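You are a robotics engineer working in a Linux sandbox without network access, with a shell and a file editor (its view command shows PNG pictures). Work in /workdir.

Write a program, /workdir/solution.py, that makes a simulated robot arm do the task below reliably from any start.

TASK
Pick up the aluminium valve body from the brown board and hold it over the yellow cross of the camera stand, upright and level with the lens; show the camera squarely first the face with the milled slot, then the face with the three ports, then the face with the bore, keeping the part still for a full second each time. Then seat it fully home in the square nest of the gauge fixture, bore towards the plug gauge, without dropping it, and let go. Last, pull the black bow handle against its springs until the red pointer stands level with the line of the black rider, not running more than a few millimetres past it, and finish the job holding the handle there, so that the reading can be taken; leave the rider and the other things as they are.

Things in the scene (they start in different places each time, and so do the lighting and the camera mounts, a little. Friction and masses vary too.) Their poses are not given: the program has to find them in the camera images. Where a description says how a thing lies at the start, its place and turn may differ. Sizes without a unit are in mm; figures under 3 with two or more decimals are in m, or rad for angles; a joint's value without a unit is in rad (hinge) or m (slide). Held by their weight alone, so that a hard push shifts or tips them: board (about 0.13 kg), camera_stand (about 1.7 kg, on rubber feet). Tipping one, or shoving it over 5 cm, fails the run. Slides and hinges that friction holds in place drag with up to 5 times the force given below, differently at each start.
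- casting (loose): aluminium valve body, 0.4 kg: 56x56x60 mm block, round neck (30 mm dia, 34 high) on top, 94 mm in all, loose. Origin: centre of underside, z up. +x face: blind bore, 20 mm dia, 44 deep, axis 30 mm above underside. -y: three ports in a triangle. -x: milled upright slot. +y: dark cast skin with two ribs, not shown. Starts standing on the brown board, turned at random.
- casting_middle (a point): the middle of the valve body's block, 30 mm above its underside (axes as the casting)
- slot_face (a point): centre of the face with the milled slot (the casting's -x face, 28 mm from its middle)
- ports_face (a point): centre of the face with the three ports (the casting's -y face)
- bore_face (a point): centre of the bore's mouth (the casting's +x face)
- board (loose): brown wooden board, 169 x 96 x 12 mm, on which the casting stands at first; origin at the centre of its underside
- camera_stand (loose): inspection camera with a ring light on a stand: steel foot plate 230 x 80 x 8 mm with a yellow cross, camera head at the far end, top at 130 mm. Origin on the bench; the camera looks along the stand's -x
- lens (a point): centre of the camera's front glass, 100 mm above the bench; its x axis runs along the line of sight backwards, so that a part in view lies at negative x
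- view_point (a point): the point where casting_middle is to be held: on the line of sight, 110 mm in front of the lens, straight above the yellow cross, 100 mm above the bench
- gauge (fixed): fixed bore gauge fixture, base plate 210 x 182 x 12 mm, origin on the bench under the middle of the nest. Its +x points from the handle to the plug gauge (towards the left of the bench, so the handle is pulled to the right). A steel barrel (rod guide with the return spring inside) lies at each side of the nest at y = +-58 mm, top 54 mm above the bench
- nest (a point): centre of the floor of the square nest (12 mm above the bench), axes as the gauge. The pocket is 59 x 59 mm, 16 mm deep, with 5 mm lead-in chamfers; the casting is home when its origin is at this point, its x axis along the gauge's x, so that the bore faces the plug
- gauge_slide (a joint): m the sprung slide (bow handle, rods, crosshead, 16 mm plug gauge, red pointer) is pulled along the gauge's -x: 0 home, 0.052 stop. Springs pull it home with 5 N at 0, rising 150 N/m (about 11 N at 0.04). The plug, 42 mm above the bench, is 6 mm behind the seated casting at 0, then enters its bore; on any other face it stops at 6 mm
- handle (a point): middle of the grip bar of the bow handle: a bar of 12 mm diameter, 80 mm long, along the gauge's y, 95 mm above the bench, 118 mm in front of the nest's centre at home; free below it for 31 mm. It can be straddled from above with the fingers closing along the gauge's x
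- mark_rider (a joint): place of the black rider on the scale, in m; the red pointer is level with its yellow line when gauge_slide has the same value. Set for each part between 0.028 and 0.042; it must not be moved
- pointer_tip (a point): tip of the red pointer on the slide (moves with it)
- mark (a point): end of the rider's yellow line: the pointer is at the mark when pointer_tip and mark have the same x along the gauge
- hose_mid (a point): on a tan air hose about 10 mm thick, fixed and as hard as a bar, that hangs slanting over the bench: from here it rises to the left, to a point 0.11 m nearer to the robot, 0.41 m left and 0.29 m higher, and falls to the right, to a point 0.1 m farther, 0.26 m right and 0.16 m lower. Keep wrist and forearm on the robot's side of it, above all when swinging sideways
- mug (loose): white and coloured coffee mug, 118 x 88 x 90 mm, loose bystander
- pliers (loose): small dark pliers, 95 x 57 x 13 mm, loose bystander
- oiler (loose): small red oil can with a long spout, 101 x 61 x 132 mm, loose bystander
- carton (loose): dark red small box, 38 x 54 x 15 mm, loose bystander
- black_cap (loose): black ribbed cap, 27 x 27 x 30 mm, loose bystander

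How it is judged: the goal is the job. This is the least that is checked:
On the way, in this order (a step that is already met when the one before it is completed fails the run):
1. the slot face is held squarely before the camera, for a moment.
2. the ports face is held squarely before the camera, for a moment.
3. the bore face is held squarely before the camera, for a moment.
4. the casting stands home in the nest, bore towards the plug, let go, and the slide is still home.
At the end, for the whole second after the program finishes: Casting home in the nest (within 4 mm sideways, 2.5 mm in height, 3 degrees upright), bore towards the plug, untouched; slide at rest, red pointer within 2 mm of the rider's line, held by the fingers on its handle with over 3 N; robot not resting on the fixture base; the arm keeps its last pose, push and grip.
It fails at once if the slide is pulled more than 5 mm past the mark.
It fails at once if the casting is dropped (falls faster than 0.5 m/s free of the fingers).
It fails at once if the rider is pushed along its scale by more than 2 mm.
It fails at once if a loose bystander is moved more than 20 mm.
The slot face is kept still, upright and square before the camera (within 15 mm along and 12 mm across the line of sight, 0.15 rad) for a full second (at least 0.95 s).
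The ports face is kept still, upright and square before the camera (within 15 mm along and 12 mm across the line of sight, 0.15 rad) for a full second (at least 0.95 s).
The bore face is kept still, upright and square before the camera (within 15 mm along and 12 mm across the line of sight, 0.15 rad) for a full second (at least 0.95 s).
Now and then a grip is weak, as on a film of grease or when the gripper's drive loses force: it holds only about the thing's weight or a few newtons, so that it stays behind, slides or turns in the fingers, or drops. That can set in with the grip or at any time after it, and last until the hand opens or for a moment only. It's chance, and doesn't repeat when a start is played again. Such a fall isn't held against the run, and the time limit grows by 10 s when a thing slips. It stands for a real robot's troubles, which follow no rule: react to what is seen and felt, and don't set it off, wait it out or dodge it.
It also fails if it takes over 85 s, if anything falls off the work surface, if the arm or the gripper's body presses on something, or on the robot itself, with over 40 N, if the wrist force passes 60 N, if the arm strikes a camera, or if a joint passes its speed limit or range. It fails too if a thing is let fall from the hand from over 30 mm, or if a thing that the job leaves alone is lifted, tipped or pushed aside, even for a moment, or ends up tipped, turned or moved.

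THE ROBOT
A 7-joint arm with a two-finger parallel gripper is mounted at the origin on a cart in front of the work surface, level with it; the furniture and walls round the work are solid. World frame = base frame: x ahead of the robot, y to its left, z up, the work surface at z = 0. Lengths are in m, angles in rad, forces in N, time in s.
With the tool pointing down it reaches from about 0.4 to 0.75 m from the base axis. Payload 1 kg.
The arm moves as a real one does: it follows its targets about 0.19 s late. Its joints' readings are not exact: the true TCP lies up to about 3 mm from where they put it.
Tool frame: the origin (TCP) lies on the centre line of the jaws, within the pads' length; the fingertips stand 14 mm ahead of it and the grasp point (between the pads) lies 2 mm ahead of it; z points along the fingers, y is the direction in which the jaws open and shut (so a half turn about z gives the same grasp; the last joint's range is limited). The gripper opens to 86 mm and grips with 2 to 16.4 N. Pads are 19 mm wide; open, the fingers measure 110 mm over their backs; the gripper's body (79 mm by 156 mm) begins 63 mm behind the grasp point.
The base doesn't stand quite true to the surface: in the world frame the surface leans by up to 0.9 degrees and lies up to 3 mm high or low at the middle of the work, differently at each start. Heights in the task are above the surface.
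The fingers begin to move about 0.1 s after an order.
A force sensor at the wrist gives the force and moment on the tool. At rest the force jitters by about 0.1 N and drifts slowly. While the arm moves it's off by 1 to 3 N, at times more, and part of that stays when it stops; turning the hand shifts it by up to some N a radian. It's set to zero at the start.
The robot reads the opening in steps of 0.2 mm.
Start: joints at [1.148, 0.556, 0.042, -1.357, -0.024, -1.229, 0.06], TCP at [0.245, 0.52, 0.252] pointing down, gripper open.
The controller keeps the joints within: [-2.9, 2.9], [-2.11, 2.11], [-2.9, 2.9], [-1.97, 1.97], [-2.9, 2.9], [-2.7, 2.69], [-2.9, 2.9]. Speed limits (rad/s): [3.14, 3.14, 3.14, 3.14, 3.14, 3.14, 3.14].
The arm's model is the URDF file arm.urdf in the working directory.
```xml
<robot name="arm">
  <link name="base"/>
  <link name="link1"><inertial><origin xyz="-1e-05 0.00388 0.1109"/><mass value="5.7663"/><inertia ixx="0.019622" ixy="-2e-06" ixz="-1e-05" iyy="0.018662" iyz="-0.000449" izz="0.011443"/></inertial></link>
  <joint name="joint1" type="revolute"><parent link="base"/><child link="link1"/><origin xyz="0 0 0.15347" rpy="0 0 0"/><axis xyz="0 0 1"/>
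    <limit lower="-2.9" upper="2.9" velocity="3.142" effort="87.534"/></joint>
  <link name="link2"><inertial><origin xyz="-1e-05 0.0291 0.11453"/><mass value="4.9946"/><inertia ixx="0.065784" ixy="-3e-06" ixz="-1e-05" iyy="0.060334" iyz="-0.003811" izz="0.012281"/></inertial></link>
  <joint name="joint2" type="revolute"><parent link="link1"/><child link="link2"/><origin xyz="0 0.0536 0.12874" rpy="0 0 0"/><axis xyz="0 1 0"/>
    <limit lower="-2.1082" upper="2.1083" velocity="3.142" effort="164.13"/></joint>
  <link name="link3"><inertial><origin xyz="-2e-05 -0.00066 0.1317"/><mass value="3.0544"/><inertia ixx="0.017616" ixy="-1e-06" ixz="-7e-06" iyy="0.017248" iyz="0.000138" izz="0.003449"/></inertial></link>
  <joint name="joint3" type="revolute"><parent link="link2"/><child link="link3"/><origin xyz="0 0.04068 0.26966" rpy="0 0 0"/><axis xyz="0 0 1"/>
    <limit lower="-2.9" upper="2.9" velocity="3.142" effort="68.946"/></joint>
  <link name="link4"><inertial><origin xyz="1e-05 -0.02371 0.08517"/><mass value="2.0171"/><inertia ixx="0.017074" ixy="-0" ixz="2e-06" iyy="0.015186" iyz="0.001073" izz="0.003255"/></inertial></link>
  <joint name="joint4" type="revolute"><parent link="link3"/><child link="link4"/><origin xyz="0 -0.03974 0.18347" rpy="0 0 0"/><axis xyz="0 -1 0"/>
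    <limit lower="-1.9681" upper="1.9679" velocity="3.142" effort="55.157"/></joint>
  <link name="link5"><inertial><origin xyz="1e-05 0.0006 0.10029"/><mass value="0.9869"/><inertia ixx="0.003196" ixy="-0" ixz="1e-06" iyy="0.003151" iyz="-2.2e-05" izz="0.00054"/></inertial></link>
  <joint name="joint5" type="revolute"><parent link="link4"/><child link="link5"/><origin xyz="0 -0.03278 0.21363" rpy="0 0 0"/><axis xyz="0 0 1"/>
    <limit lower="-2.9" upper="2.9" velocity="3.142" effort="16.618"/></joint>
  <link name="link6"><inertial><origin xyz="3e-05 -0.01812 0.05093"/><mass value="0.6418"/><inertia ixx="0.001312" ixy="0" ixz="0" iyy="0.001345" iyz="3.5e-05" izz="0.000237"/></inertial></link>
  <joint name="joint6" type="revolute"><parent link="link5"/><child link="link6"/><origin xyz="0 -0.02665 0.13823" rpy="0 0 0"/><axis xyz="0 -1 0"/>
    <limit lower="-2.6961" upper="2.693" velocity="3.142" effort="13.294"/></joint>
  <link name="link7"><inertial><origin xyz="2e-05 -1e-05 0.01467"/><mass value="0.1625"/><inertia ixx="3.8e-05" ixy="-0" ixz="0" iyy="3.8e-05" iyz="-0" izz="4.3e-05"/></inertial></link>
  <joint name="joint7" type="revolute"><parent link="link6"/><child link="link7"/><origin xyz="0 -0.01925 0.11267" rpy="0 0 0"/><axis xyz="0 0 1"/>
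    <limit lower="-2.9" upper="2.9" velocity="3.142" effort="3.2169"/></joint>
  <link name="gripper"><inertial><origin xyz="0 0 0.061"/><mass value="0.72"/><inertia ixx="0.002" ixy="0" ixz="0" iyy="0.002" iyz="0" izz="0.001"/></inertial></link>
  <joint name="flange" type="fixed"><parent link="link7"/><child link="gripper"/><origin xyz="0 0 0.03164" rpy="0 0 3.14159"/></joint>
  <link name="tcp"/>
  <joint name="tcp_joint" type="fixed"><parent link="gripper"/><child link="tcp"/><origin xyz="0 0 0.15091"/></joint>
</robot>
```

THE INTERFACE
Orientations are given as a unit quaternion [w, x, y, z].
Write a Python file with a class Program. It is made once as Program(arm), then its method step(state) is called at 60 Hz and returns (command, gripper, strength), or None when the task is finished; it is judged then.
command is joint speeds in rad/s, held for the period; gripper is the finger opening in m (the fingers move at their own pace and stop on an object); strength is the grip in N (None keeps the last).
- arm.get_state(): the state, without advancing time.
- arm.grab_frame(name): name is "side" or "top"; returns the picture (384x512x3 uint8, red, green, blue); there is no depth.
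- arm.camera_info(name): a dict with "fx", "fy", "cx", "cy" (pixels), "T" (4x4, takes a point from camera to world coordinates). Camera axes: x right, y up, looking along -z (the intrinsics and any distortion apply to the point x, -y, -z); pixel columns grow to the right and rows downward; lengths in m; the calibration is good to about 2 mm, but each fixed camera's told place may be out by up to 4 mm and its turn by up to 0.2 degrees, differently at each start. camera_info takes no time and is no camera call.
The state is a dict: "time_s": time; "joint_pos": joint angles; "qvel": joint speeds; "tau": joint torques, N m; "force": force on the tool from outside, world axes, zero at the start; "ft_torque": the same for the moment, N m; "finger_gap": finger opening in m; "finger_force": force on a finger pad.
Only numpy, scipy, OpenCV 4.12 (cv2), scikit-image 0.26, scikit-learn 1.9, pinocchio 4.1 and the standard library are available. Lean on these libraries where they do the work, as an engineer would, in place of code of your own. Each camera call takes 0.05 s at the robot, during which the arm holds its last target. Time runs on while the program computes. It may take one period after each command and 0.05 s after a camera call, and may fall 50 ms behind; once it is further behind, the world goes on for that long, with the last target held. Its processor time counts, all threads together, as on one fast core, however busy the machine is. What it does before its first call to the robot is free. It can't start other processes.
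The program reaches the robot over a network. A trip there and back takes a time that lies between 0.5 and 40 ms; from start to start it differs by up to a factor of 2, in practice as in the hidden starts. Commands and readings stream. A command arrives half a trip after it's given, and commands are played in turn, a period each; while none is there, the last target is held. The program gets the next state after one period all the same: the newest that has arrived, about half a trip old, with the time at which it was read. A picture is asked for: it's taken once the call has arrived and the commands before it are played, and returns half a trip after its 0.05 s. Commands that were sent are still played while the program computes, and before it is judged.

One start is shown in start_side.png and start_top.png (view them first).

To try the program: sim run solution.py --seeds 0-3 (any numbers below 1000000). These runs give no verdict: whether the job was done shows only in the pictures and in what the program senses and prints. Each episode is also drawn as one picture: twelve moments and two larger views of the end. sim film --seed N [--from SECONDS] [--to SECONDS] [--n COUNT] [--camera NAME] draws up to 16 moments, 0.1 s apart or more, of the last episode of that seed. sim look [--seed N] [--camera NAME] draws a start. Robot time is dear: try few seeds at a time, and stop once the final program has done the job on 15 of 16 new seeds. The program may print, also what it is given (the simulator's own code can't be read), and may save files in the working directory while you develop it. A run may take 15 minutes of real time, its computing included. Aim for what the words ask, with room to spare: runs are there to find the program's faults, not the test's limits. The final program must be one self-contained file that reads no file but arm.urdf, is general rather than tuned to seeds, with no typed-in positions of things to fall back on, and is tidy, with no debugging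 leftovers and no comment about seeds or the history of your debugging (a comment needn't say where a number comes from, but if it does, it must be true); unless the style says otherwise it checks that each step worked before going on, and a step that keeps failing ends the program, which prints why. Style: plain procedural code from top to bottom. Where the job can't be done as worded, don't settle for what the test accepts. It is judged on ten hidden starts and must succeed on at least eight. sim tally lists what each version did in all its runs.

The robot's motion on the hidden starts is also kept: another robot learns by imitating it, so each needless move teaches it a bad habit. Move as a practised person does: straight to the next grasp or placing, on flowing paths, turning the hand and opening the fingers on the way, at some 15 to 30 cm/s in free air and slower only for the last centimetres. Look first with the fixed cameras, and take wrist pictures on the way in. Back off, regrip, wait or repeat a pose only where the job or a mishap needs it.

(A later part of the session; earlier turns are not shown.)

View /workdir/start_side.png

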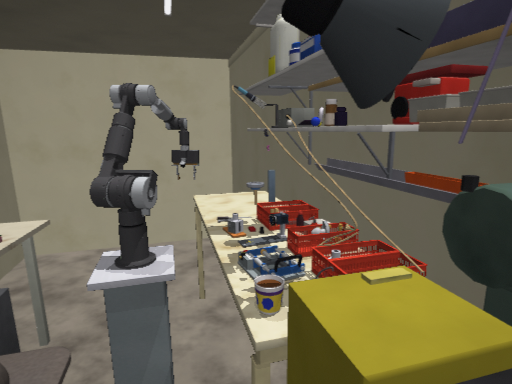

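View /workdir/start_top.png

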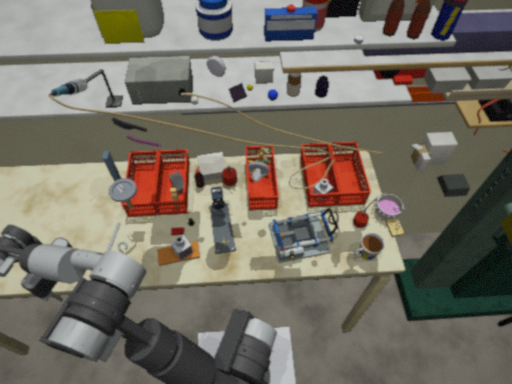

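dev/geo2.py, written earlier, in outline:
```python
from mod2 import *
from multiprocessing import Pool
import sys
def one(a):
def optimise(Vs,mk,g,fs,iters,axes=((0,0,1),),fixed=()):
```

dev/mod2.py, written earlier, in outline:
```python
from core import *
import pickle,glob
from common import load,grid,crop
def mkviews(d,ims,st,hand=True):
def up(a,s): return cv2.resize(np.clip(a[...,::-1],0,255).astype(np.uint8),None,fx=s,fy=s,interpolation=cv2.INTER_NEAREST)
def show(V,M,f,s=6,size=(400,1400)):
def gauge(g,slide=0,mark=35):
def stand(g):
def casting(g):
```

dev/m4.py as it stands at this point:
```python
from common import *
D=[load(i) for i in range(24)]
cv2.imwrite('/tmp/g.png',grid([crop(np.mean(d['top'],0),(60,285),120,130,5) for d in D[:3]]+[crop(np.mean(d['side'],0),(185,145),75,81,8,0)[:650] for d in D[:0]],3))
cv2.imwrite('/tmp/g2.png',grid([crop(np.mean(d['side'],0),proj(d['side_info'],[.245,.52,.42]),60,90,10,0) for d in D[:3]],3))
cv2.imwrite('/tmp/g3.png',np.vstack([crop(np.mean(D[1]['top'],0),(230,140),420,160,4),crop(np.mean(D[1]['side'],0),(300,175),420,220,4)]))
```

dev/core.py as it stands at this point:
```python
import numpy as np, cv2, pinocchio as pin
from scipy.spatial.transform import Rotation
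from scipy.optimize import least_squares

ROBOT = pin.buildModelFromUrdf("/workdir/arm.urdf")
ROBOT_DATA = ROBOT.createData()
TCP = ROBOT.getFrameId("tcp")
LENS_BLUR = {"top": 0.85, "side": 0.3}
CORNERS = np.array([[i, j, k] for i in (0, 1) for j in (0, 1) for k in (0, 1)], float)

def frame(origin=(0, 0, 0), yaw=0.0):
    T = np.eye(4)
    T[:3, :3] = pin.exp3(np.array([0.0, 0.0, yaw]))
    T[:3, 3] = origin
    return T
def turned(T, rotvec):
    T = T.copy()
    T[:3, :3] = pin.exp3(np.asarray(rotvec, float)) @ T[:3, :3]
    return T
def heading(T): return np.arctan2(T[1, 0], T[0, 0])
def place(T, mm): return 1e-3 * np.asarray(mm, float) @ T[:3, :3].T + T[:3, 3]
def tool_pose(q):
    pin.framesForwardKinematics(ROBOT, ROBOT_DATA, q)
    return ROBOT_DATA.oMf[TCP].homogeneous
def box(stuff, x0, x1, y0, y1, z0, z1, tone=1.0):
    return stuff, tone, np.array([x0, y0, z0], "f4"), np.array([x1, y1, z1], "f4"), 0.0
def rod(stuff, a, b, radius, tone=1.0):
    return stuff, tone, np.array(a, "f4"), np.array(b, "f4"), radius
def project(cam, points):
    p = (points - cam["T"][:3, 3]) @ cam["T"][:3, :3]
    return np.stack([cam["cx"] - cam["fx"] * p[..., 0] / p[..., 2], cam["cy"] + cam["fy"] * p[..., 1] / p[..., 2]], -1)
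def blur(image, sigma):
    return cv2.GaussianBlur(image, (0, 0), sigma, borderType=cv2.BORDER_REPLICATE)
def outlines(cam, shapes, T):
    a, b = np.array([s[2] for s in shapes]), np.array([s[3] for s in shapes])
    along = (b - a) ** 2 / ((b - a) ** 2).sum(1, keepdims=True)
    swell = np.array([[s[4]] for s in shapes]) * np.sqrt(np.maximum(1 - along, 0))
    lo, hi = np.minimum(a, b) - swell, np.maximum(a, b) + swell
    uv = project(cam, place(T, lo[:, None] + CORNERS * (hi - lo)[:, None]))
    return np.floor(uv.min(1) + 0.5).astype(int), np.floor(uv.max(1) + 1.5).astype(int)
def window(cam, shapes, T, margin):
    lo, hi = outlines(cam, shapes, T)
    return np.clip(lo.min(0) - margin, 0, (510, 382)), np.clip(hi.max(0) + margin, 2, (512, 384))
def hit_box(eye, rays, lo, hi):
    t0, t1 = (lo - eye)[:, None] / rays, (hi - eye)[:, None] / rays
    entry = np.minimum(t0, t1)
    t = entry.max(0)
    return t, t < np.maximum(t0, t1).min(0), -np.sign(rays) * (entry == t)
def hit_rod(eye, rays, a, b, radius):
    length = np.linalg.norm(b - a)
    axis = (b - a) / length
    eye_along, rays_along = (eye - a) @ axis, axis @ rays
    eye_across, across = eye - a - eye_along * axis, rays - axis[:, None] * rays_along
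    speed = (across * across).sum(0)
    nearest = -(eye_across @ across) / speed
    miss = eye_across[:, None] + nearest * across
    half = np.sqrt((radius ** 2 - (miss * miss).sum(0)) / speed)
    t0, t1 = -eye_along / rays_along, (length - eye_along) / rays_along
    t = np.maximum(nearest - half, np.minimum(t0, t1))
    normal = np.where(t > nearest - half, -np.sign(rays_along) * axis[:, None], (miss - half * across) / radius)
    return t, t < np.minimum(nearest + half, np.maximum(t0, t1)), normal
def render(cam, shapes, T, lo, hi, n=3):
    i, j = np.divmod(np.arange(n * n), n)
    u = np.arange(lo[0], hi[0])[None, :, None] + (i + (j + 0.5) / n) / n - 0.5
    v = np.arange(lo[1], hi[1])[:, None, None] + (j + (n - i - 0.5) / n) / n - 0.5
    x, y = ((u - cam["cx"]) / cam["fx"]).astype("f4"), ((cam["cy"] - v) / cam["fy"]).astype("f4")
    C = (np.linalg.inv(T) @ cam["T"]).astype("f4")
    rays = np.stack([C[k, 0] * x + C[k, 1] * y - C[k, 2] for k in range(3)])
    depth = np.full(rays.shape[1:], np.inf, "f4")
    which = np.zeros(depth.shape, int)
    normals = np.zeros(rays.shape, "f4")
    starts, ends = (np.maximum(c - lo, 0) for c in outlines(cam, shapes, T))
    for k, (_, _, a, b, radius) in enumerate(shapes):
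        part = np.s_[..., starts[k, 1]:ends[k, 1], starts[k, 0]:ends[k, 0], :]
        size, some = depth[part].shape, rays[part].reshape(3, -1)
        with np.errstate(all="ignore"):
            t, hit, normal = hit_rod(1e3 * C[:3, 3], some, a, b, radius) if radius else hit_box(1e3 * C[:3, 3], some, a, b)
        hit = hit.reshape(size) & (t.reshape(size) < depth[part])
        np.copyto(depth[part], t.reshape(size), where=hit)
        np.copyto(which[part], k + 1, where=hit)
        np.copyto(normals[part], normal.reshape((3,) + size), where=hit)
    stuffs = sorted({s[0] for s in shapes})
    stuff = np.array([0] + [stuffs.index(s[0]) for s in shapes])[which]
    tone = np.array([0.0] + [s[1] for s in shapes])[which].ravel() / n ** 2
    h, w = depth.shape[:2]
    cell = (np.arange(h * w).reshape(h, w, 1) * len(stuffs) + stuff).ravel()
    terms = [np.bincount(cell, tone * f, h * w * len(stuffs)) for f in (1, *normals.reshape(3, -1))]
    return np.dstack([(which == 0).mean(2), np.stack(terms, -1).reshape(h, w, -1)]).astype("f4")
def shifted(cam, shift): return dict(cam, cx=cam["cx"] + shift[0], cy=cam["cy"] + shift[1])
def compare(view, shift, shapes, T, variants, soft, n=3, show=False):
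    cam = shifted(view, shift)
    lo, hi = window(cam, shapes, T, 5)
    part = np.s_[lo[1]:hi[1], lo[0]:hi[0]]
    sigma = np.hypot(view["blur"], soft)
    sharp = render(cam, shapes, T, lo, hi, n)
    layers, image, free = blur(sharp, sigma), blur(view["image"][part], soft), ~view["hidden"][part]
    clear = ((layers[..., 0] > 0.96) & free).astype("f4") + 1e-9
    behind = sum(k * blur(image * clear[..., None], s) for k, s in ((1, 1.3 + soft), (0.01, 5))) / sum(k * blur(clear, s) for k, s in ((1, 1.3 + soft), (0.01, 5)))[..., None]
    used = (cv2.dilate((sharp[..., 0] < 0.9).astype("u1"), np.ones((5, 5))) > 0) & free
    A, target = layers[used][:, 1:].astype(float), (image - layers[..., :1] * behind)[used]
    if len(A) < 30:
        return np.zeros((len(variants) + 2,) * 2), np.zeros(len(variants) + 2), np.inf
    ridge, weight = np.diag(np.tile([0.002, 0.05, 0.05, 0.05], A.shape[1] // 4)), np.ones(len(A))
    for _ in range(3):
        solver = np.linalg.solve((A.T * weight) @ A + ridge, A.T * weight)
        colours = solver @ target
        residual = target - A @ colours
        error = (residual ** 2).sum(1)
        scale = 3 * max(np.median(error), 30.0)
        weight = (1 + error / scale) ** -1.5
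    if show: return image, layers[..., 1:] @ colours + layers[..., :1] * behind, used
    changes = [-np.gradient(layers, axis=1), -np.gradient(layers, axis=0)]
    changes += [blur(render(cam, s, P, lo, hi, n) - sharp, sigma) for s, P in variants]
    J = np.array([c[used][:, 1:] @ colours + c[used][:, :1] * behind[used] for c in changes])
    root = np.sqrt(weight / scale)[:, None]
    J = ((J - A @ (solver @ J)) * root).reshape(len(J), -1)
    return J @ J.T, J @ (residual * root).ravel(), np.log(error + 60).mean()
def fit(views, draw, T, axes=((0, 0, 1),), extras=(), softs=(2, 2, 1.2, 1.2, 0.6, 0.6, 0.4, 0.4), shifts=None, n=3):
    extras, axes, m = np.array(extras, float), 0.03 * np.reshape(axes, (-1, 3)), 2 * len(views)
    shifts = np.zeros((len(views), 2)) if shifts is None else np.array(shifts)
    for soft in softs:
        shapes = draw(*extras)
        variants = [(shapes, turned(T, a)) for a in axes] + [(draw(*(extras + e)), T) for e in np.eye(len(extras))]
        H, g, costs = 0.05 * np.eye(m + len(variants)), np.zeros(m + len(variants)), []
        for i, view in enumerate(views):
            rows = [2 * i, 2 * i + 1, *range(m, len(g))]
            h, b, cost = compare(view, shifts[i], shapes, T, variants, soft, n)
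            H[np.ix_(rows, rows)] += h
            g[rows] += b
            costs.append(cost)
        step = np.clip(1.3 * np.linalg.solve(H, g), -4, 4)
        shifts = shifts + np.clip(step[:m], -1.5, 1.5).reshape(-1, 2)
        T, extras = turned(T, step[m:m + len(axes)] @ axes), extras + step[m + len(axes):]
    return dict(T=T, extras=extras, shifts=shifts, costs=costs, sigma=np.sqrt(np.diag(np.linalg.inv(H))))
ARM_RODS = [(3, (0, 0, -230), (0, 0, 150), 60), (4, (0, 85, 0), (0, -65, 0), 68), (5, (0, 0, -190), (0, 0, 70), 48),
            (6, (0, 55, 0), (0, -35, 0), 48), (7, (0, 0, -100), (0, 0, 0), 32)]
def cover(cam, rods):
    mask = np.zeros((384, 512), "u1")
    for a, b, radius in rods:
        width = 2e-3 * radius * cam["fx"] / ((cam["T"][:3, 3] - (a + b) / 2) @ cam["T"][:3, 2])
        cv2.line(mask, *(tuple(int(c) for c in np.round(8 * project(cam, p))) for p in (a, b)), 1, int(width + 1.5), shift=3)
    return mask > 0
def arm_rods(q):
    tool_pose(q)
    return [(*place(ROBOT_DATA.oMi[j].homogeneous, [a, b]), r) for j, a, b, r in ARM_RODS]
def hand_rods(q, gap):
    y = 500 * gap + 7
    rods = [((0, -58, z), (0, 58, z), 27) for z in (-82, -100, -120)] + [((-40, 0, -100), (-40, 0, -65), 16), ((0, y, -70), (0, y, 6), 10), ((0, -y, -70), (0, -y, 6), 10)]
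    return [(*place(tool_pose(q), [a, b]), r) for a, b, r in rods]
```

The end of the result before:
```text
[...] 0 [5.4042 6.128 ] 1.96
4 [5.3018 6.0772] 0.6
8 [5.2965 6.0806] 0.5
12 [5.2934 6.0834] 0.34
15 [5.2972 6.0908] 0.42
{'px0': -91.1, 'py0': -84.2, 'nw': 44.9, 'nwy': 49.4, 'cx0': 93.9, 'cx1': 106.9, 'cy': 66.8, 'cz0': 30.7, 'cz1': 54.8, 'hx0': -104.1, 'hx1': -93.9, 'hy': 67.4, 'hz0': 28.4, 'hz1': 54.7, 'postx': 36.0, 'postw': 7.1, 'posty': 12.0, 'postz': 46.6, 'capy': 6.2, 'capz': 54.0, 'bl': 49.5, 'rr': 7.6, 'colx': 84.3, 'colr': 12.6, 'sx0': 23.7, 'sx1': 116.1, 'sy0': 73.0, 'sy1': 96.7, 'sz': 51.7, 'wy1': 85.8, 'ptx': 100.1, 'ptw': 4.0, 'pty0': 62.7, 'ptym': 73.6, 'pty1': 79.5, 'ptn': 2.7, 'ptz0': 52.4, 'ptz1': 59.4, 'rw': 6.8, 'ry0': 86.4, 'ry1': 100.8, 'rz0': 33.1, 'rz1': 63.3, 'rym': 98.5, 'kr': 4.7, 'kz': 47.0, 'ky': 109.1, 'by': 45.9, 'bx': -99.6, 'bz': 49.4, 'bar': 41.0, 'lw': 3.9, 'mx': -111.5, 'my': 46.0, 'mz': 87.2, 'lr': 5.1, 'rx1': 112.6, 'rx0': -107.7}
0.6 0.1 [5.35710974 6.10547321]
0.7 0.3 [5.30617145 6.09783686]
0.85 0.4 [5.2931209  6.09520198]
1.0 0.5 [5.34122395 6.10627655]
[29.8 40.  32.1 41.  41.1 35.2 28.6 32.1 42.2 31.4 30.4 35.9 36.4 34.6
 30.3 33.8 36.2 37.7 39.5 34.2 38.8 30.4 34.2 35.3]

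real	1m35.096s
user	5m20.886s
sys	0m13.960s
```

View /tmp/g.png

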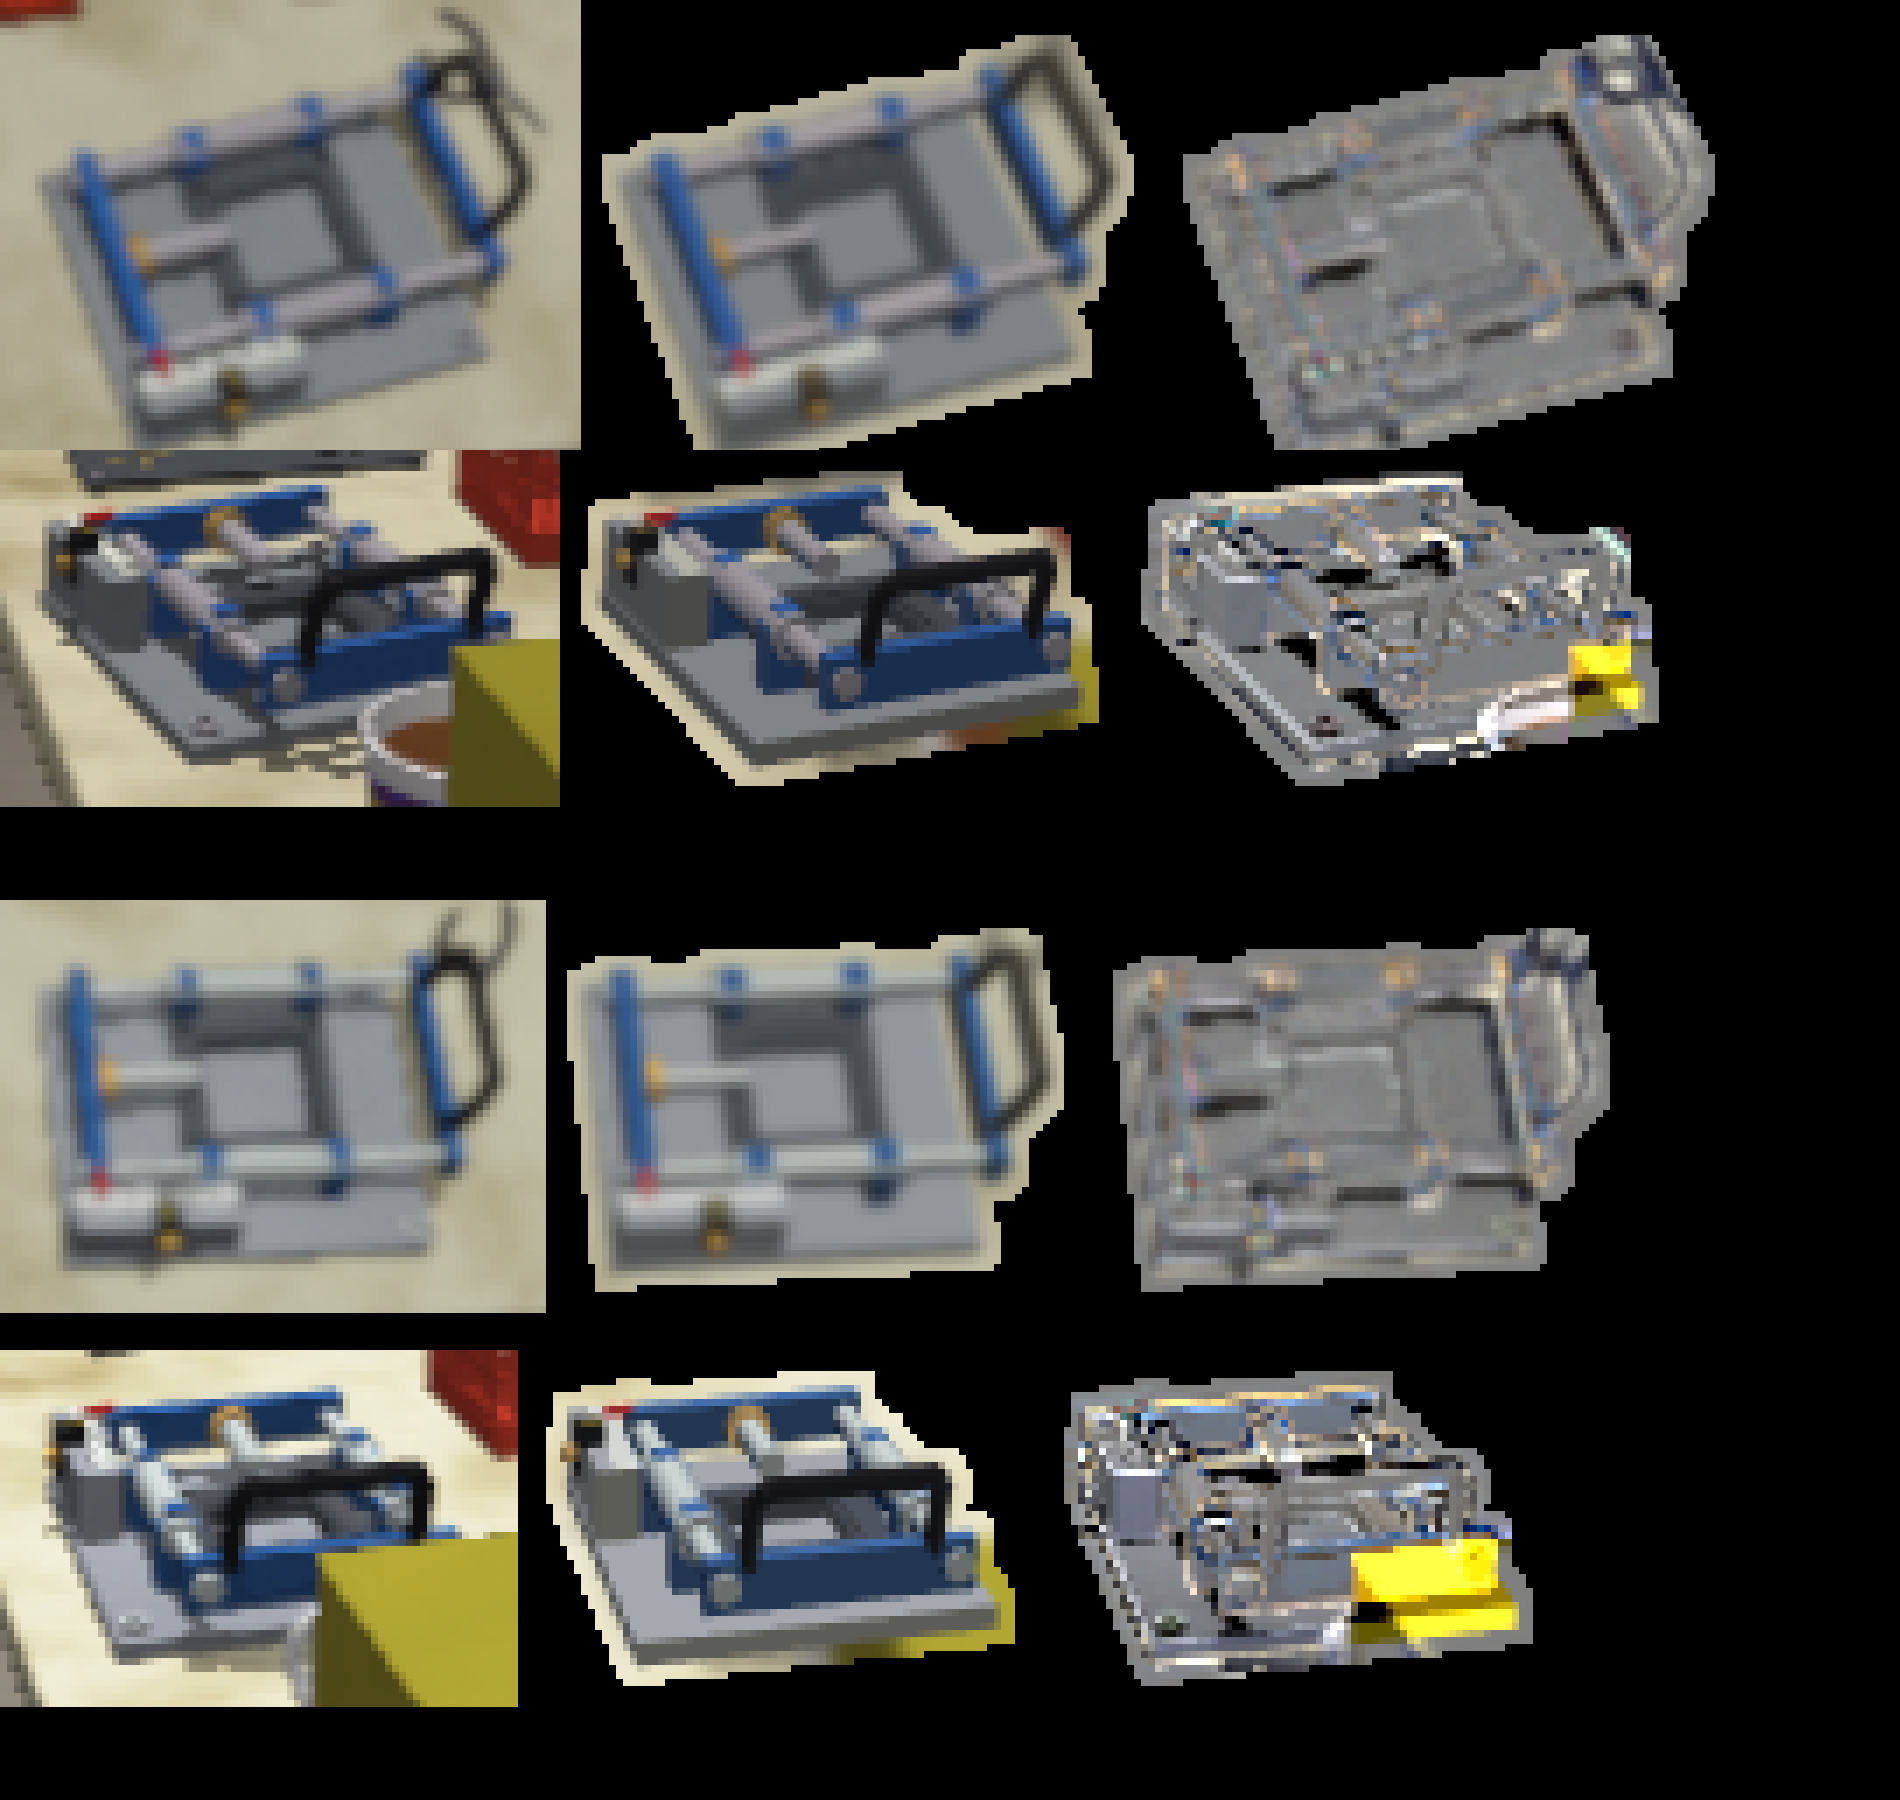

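```bash
cd /workdir && sed -i 's/"top": 0.85, "side": 0.3/"top": 0.8, "side": 0.35/' dev/core.py && cat >> dev/core.py <<'E'

def plan_view(view, z):
    X, Y = np.meshgrid(np.arange(0.3, 0.7, 0.004), np.arange(-0.5, 0.5, 0.004))
    points = np.dstack([X, Y, np.full_like(X, z)])
    return cv2.remap(view["image"], project(view, points).astype("f4"), None, cv2.INTER_LINEAR, borderMode=cv2.BORDER_REPLICATE), points
def patch_mean(plan, yaw, *rectangles):
    gx, gy = np.meshgrid(*[np.arange(-112, 113, 4)] * 2)
    x, y = np.cos(yaw) * gx + np.sin(yaw) * gy, np.cos(yaw) * gy - np.sin(yaw) * gx
    kernel = sum(np.clip(np.minimum(x - x0, x1 - x) / 4 + 0.5, 0, 1) * np.clip(np.minimum(y - y0, y1 - y) / 4 + 0.5, 0, 1)
                 for x0, x1, y0, y1 in rectangles)
    return cv2.filter2D(plan, -1, (kernel / kernel.sum()).astype("f4"), borderType=cv2.BORDER_REPLICATE)
def best_place(score, points, yaws):
    scores = np.array([score(yaw) for yaw in yaws])
    k, row, column = np.unravel_index(scores.argmax(), scores.shape)
    return frame((*points[row, column, :2], 0), yaws[k]), scores.max()
def spot_gauge(top):
    plan, points = plan_view(top, 0.052)
    blue = np.clip((plan[..., 2] - plan[..., 0]) / (plan[..., 2] + plan[..., 0] + 20), 0, 0.4)
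    return best_place(lambda yaw: patch_mean(blue, yaw, (95, 105, -60, 55), (-104, -94, -60, 60), (30, 42, 52, 64), (-42, -30, 52, 64), (30, 42, -64, -52), (-42, -30, -64, -52)),
                      points, np.pi / 2 + np.arange(-0.8, 0.81, 0.08))
def spot_stand(top):
    plan, points = plan_view(top, 0.009)
    light = np.log(plan.max(2) + 5)
    def score(yaw):
        round_it = [patch_mean(light, yaw, r) for r in ((-54, -44, -40, 40), (-40, 100, 44, 54), (-40, 100, -54, -44))]
        return np.min(round_it, 0) + 0.3 * np.mean(round_it, 0) - 1.3 * patch_mean(light, yaw, (-38, 100, -38, 38))
    return best_place(score, points, np.arange(-0.64, 0.65, 0.08))
def spot_board(top):
    plan, points = plan_view(top, 0.012)
    r, g, b = cv2.split(plan)
    brown = cv2.morphologyEx(((g < 0.75 * r) & (g > 0.47 * r) & (b < 0.5 * r)).astype("u1"), cv2.MORPH_OPEN, np.ones((3, 3)))
    amount = blur(brown.astype("f4"), 12)
    return points[np.unravel_index(amount.argmax(), amount.shape)], amount.max()
def likeness(view, shapes, T, points):
    lo, hi = window(view, shapes, T, 3)
    layers = blur(render(view, shapes, T, lo, hi, 2), 0.8)
    inside = 1 - layers[..., 0]
    ring = np.clip(blur(inside, 1.5) - inside, 0, None)
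    shade = (0.5 * layers[..., 1] + 0.5 * layers[..., 2:] @ T[2, :3].astype("f4")) / np.maximum(inside, 0.01)
    corner = project(view, points) + lo - project(view, T[:3, 3])
    start = np.maximum(np.floor(corner.reshape(-1, 2).min(0)), 0).astype(int)
    end = np.ceil(corner.reshape(-1, 2).max(0)).astype(int) + hi - lo + 1
    image = view["image"][start[1]:end[1], start[0]:end[0]]
    warm = np.clip((image[..., 0] - image[..., 2]) / (image[..., 0] + image[..., 2] + 20) / 0.1, 0, 1)
    score = np.nan_to_num(cv2.matchTemplate(image.mean(2), shade, cv2.TM_CCOEFF_NORMED, mask=(inside > 0.85).astype("f4")), posinf=0, neginf=0)
    score += 0.6 * cv2.matchTemplate(warm, ring / ring.sum() - inside / inside.sum(), cv2.TM_CCORR)
    return cv2.remap(score, (corner - start).astype("f4"), None, cv2.INTER_LINEAR, borderMode=cv2.BORDER_REPLICATE)
E
cat > dev/geo3.py <<'E'
from geo2 import *
import time
D=[load(i) for i in range(24)];Vs=[mkviews(d,d,d['st']) for d in D]
fc=[];fs=[]
for i,V in enumerate(Vs):
    t=time.time();Tg,sg=spot_gauge(V[0]);Ts,ss=spot_stand(V[0]);b,sb=spot_board(V[0]);t1=time.time()
    X,Y=np.meshgrid(*[np.arange(-.11,.111,.003)]*2);P=b+np.dstack([X,Y,X*0+.03]);M=casting(C)
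    yaws=np.arange(0,6.28,np.pi/12)
    sc=np.array([likeness(V[0],M,frame(P.mean((0,1)),a),P) for a in yaws]);k,r,c=np.unravel_index(sc.argmax(),sc.shape);t2=time.time()
    F=[fit(V,lambda:M,frame(P[r,c],yaws[k]+j*np.pi/2),softs=(1.5,1.2,.8,.5,.4,.4)) for j in range(4)];F.sort(key=lambda f:sum(f['costs']));f=F[0];t3=time.time()
    print(i,np.round([sg,ss,sb,sc.max()],2),Tg[:2,3].round(3),Ts[:2,3].round(3),P[r,c].round(3),yaws[k].round(2),heading(f['T']).round(2),f['shifts'].ravel().round(1),np.round([sum(x['costs']) for x in F],2),np.round([t1-t,t2-t1,t3-t2],2))
    fc.append(f);fs.append(fit(V,lambda:stand(S),Ts))
c,fc=optimise(Vs,casting,C,fc,10,fixed=('sd',));s,fs=optimise(Vs,stand,S,fs,14)
pickle.dump((c,fc,s,fs),open('data/cs.pkl','wb'))
cv2.imwrite('/tmp/g.png',np.vstack([grid(sum([show(Vs[i],casting(c),fc[i],4,(170,480)) for i in range(12)],[]),4),grid(sum([show(Vs[i],stand(s),fs[i],4,(360,960)) for i in range(2)],[]),2)]))
E
export OMP_NUM_THREADS=1 OPENBLAS_NUM_THREADS=1; time python3 dev/geo3.py
```

View /tmp/g.png

```text
0 [0.28 0.82 0.23 1.28] [ 0.504 -0.216] [0.408 0.148] [0.45  0.29  0.042] 1.31 1.24 [-0.2  0.3  1.3  0.4] [10.04 10.37 10.59 11.3 ] [0.15 0.1  0.11]
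1 [0.27 0.76 0.3  1.34] [ 0.5   -0.228] [0.472 0.06 ] [0.486 0.278 0.042] 1.31 1.38 [ 0.2  0.3 -1.4 -0.9] [10.63 10.99 11.25 11.79] [0.15 0.09 0.11]
2 [0.32 0.79 0.3  1.37] [ 0.468 -0.26 ] [0.444 0.052] [0.525 0.18  0.042] 1.05 1.01 [-0.5  0.2  0.3  0.8] [10.85 11.18 11.33 11.74] [0.15 0.09 0.11]
3 [0.25 0.79 0.38 0.91] [ 0.512 -0.112] [0.496 0.124] [ 0.574 -0.61   0.042] 1.31 -1.88 [-0.  -0.   0.2 -0. ] [10.47 10.53 10.8  11.16] [0.15 0.1  0.14]
4 [0.3  0.79 0.24 1.34] [ 0.5   -0.248] [0.444 0.06 ] [0.524 0.258 0.042] 0.79 0.86 [ 0.6  1.  -0.1 -0.3] [10.55 10.94 11.06 11.47] [0.14 0.09 0.11]
5 [0.29 0.89 0.36 0.94] [ 0.488 -0.208] [0.452 0.068] [ 0.572 -0.601  0.042] 0.79 0.83 [-0.2  0.7 -0.4 -0.1] [10.76 10.83 11.05 11.49] [0.14 0.09 0.15]
6 [0.19 0.68 0.33 1.36] [ 0.468 -0.26 ] [0.472 0.076] [0.391 0.32  0.042] 1.57 1.58 [ 0.1  0.3  0.5 -1.1] [10.21 10.55 10.66 11.09] [0.15 0.09 0.1 ]
7 [0.28 0.79 0.26 1.12] [ 0.512 -0.124] [0.488 0.136] [0.379 0.336 0.042] 2.36 2.49 [ 0.   0.  -1.8  0.1] [inf inf inf inf] [0.15 0.09 0.08]
8 [0.3  0.82 0.39 0.96] [ 0.528 -0.12 ] [0.424 0.088] [ 0.583 -0.601  0.042] 0.79 0.78 [ 0.1  1.   0.1 -0.3] [11.08 11.13 11.34 12.09] [0.15 0.09 0.14]
9 [0.23 0.91 0.32 1.36] [ 0.516 -0.188] [0.432 0.104] [0.426 0.294 0.042] 1.31 1.4 [0.8 1.1 0.8 0.5] [10.69 10.93 11.14 11.61] [0.15 0.09 0.11]
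10 [0.22 0.7  0.25 1.35] [ 0.516 -0.156] [0.484 0.1  ] [0.421 0.267 0.042] 2.09 2.05 [ 0.6  0.2 -1.1 -1.4] [ 9.63 10.19 10.51 10.73] [0.15 0.1  0.13]
11 [0.28 0.79 0.24 1.34] [ 0.472 -0.268] [0.48  0.116] [0.451 0.302 0.042] 1.05 1.1 [ 0.1  0.5 -1.   0.6] [10.33 10.48 10.76 10.91] [0.15 0.09 0.11]
12 [0.28 0.55 0.25 1.34] [ 0.52  -0.176] [0.376 0.048] [0.52  0.257 0.042] 0.79 0.85 [-0.5  0.2  1.3 -0.2] [10.47 11.01 11.2  11.77] [0.15 0.08 0.12]
13 [0.21 0.7  0.38 0.76] [ 0.524 -0.248] [0.476 0.02 ] [ 0.433 -0.532  0.042] 0.52 0.51 [-0.6  0.5 -1.1 -1.3] [11.4  11.54 11.58 11.59] [0.15 0.1  0.15]
14 [0.28 0.93 0.33 0.93] [ 0.528 -0.156] [0.456 0.1  ] [ 0.577 -0.604  0.042] 0.79 0.8 [-0.4  0.5 -0.2 -0.2] [10.25 10.27 10.38 10.78] [0.15 0.09 0.16]
15 [0.18 0.71 0.25 1.24] [ 0.492 -0.192] [0.412 0.128] [0.427 0.309 0.042] 1.05 1.12 [-0.   0.7  0.   0.1] [10.54 10.6  10.86 11.11] [0.15 0.09 0.11]
16 [0.13 0.76 0.29 1.18] [ 0.476 -0.252] [0.416 0.108] [0.501 0.302 0.042] 1.83 1.78 [-0.2  0.3 -0.6 -0.2] [10.43 10.83 11.02 11.4 ] [0.15 0.1  0.11]
17 [0.31 0.74 0.36 0.85] [ 0.492 -0.184] [0.472 0.032] [ 0.473 -0.508  0.042] 0.79 0.7 [-0.1  0.4  1.2 -1.9] [11.48 11.6  11.76 11.92] [0.14 0.09 0.15]
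18 [0.21 0.78 0.34 1.39] [ 0.5   -0.172] [0.468 0.044] [0.554 0.285 0.042] 1.57 1.48 [ 1.   0.7 -0.8 -1.1] [10.89 11.31 11.55 11.71] [0.14 0.09 0.1 ]
19 [0.26 0.75 0.37 0.85] [ 0.504 -0.248] [0.448 0.128] [ 0.473 -0.511  0.042] 1.05 2.65 [-2.   0.4  1.3 -1.2] [12.33 12.53 12.56 12.6 ] [0.14 0.09 0.13]
20 [0.19 0.81 0.36 0.94] [ 0.516 -0.228] [0.416 0.096] [ 0.588 -0.601  0.042] 0.79 0.91 [-0.   0.9 -1.  -0.2] [ 9.71  9.8   9.81 10.32] [0.14 0.08 0.13]
21 [0.26 0.68 0.55 0.88] [ 0.508 -0.244] [0.428 0.14 ] [0.658 0.17  0.042] 2.09 -0.97 [-0.8 -0.6  0.2  0.1] [12.62 12.69 12.76 12.82] [0.14 0.08 0.11]
22 [0.25 0.79 0.23 0.94] [ 0.52  -0.152] [0.436 0.116] [ 0.583 -0.607  0.042] 0.79 0.83 [ 0.2  1.1 -0.5  0.2] [10.62 10.68 10.84 11.28] [0.14 0.09 0.14]
23 [0.27 0.79 0.34 0.75] [ 0.504 -0.164] [0.488 0.048] [ 0.452 -0.541  0.042] 0.26 -1.59 [-0.1  0.6  1.3 -1. ] [10.81 10.81 10.94 11.11] [0.14 0.08 0.14]
0 [   inf 5.3257] 2.0
4 [   inf 5.2639] 0.74
8 [  inf 5.227] 1.3
9 [   inf 5.2215] 1.09
{'sw': 3.4, 'sz0': 7.6, 'sz1': 48.7, 'hr': 4.3, 'pr': -0.4, 'px': 11.8, 'pz0': 17.7, 'pz1': 39.5, 'th': -4.4, 'ts': -0.3, 'tk': 5.9, 'tp': 9.7, 'kw': 27.5, 'sd': 0.2}
0 [5.073  6.1503] 2.0
4 [4.9546 6.0056] 2.0
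8 [4.9392 5.9901] 2.0
12 [4.9313 5.9797] 1.29
13 [4.93   5.9805] 1.4
{'x0': -44.2, 'z0': 0.7, 'z1': 7.0, 'hx0': 131.6, 'hx1': 190.1, 'hw': 21.0, 'hz0': 78.8, 'hz1': 120.6, 'rr': 25.7, 'rx0': 103.9, 'rx1': 123.2, 'lr': 0.6, 'postx': 170.0, 'postr': 9.6, 'fw': 17.8, 'fz': 17.8, 'cl': 19.7, 'cw': 2.2, 'lx0': 164.3, 'lx1': 176.5, 'lw': 16.5, 'lz': 128.6, 'bx': -33.8, 'by': 29.4, 'br': 3.5}
Traceback (most recent call last):
  File "/workdir/dev/geo3.py", line 15, in <module>
    cv2.imwrite('/tmp/g.png',np.vstack([grid(sum([show(Vs[i],casting(c),fc[i],4,(170,480)) for i in range(12)],[]),4),grid(sum([show(Vs[i],stand(s),fs[i],4,(360,960)) for i in range(2)],[]),2)]))
                                                  ~~~~^^^^^^^^^^^^^^^^^^^^^^^^^^^^^^^^^^^^
  File "/workdir/dev/mod2.py", line 15, in show
    o=np.zeros(size+(3,),np.uint8);x=np.hstack([up(I,s),up(S*m[...,None],s),up((128+2*(I-S))*m[...,None],s)])[:size[0],:size[1]];o[:x.shape[0],:x.shape[1]]=x;out.append(o)
                                                             ~^^^^^^^^^^
TypeError: 'float' object is not subscriptable

real	0m34.330s
user	1m21.017s
sys	0m4.383s
```

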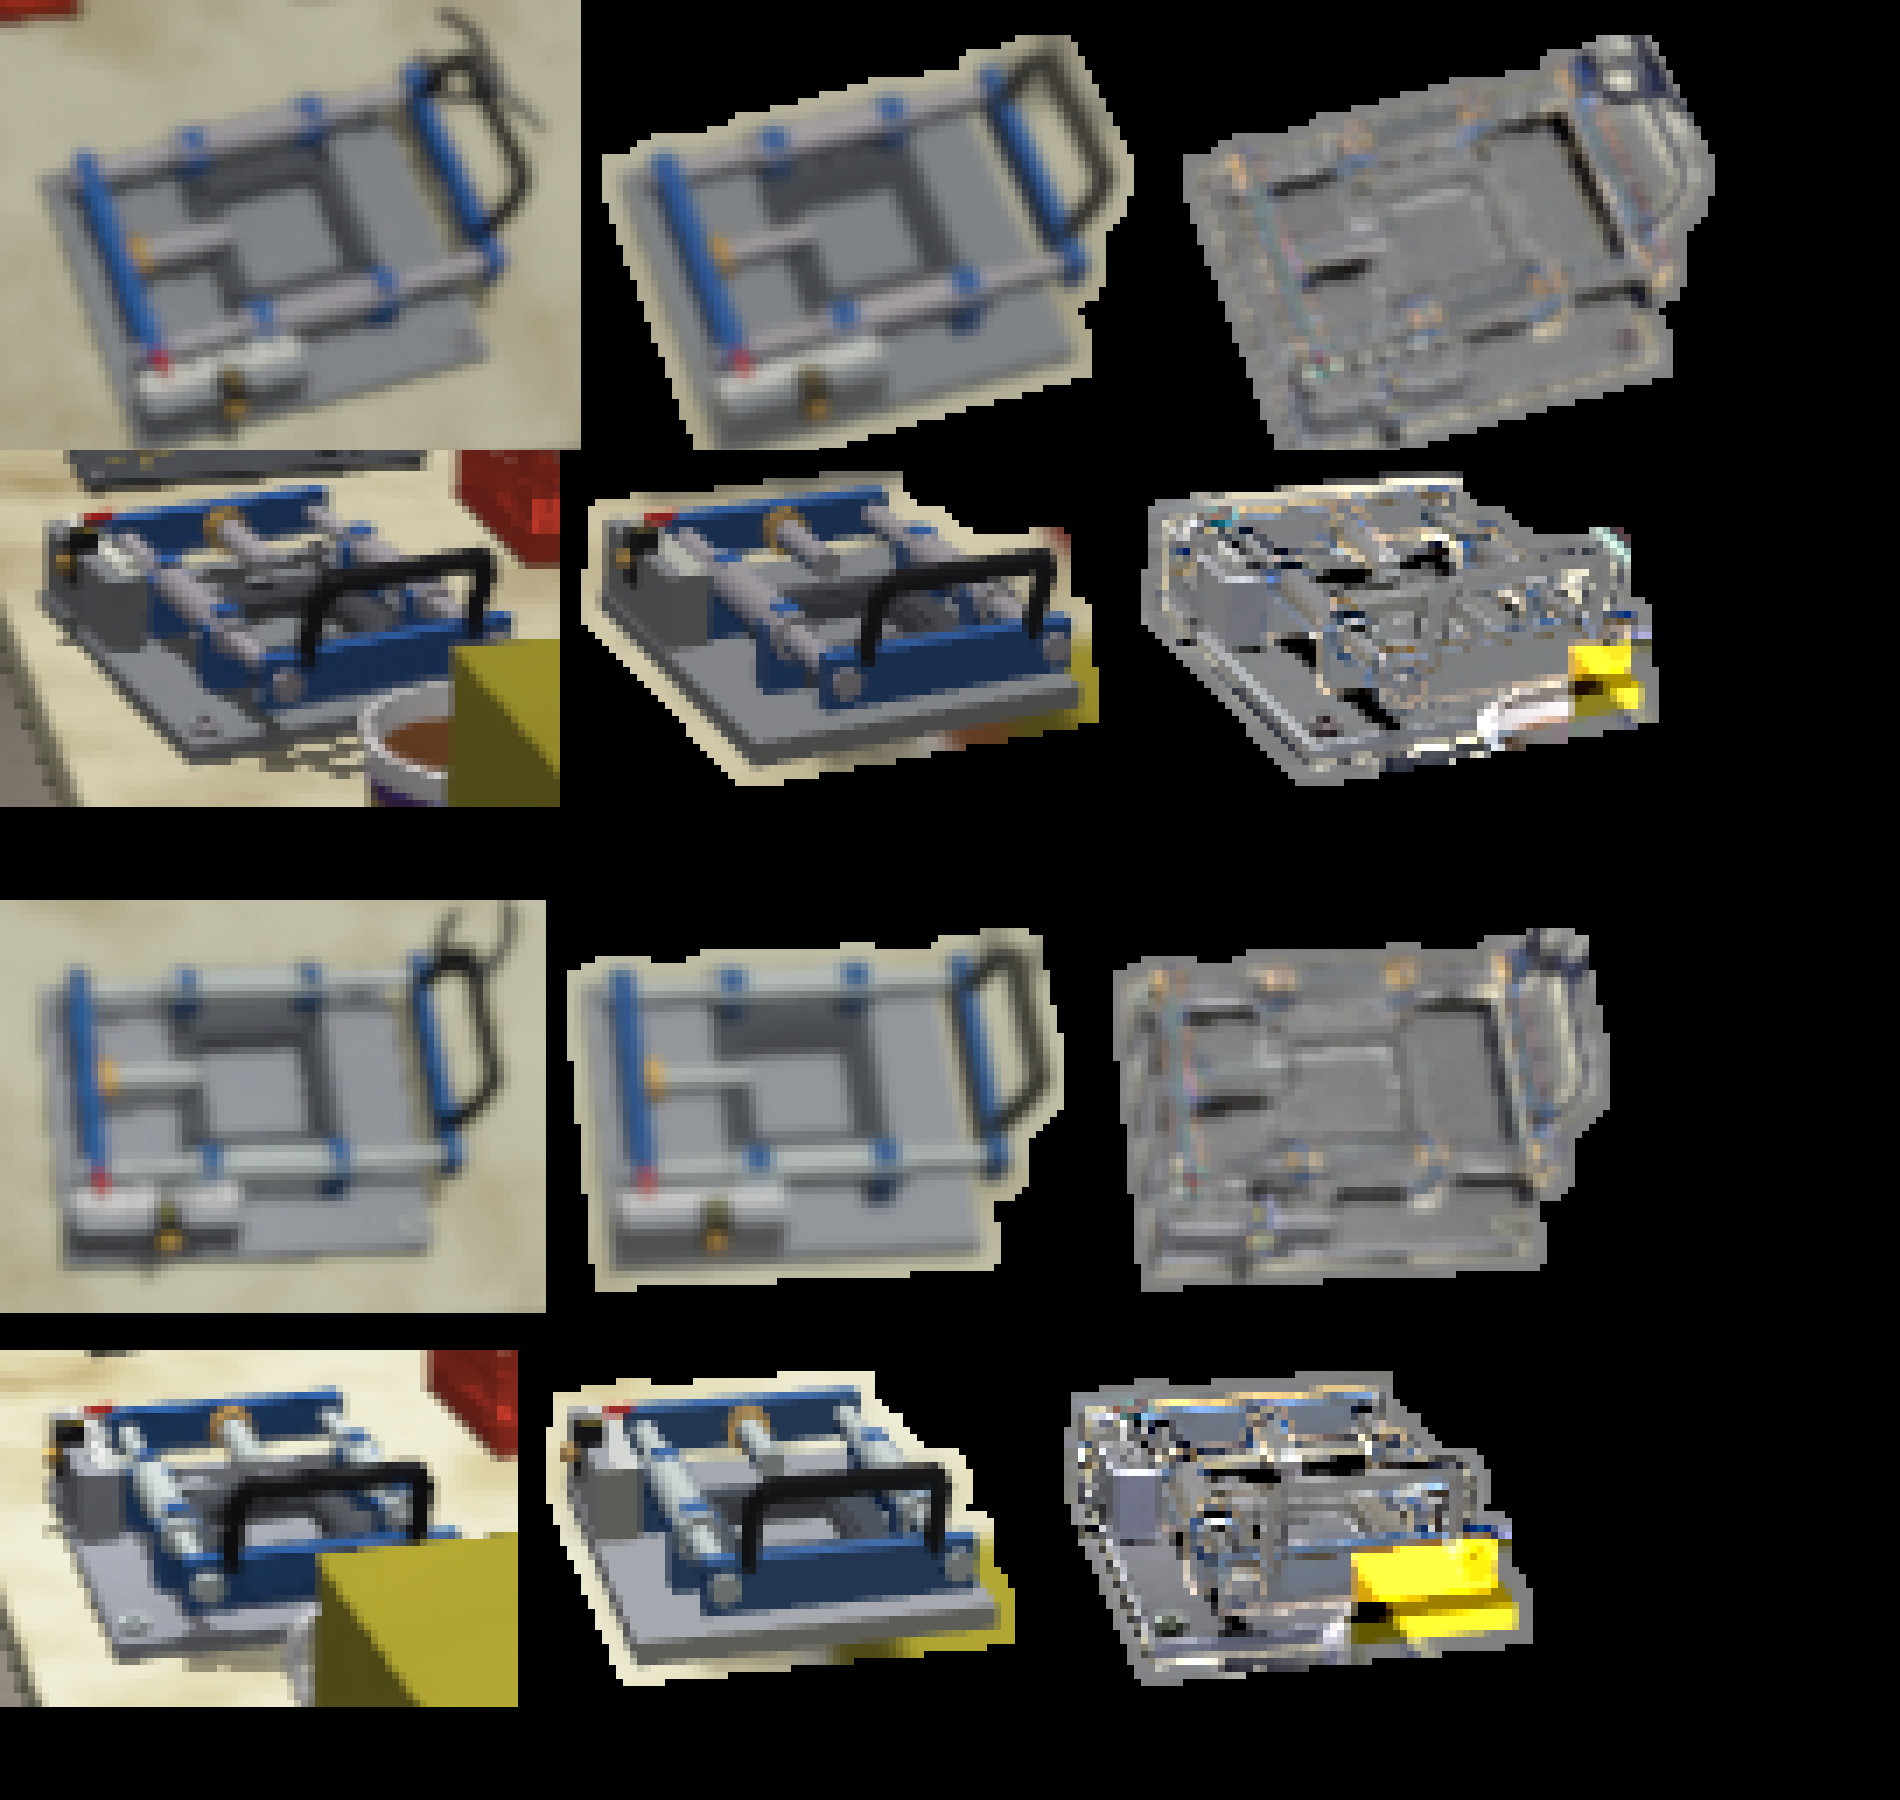

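```bash
cd /workdir && python3 - <<'E'
s=open('dev/core.py').read()
s=s.replace('''((g < 0.75 * r) & (g > 0.47 * r) & (b < 0.5 * r))''','''((g - b > 0.35 * (r - b)) & (g - b < 0.68 * (r - b)) & (b < 0.65 * r))''')
s=s.replace('''amount = blur(brown.astype("f4"), 12)''','''amount = cv2.GaussianBlur(brown.astype("f4"), (0, 0), 14, borderType=cv2.BORDER_CONSTANT)''')
s=s.replace('''    def score(yaw):
        round_it''','''    yellow = (plan[..., :2].min(2) - plan[..., 2]) / (plan.max(2) + 10)
    cross = np.clip(yellow - blur(yellow, 3), -0.05, 0.15)
    def score(yaw):
        round_it''')
s=s.replace('''- 1.3 * patch_mean(light, yaw, (-38, 100, -38, 38))''','''- 1.3 * patch_mean(light, yaw, (-40, 100, -38, 38)) + 5 * patch_mean(cross, yaw, (-20, 20, -2, 2), (-2, 2, -20, 20))''').replace('(-54, -44, -40, 40)','(-58, -48, -40, 40)')
s=s.replace('''(4, (0, 85, 0), (0, -65, 0), 68)''','''(4, (0, 75, 0), (0, -60, 0), 58)''').replace('(0, 0, 150), 60','(0, 0, 150), 55').replace('(0, 0, 70), 48','(0, 0, 70), 42')
open('dev/core.py','w').write(s)
E
cat > dev/mask.py <<'E'
from mod2 import *
o=[]
L,pics,d=pickle.load(open(sorted(glob.glob('logs/x_*'))[-1],'rb'))
VV=[mkviews(x,x,x['st']) for x in(load(7),load(1))]+[mkviews(d,pics[k][2],pics[k][1]) for k in(3,10)]
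for k in(0,1):
  for V in VV:
    v=V[k];im=v['image'].astype('u1').copy();cs,_=cv2.findContours(v['hidden'].astype('u1'),cv2.RETR_LIST,cv2.CHAIN_APPROX_NONE);cv2.drawContours(im,cs,-1,(0,255,0))
    o.append(up(im[130:384,0:380] if k==0 else im[50:304,60:440],1.25))
cv2.imwrite('/tmp/g2.png',grid(o,4))
E
python3 dev/mask.py
```

View /tmp/g2.png

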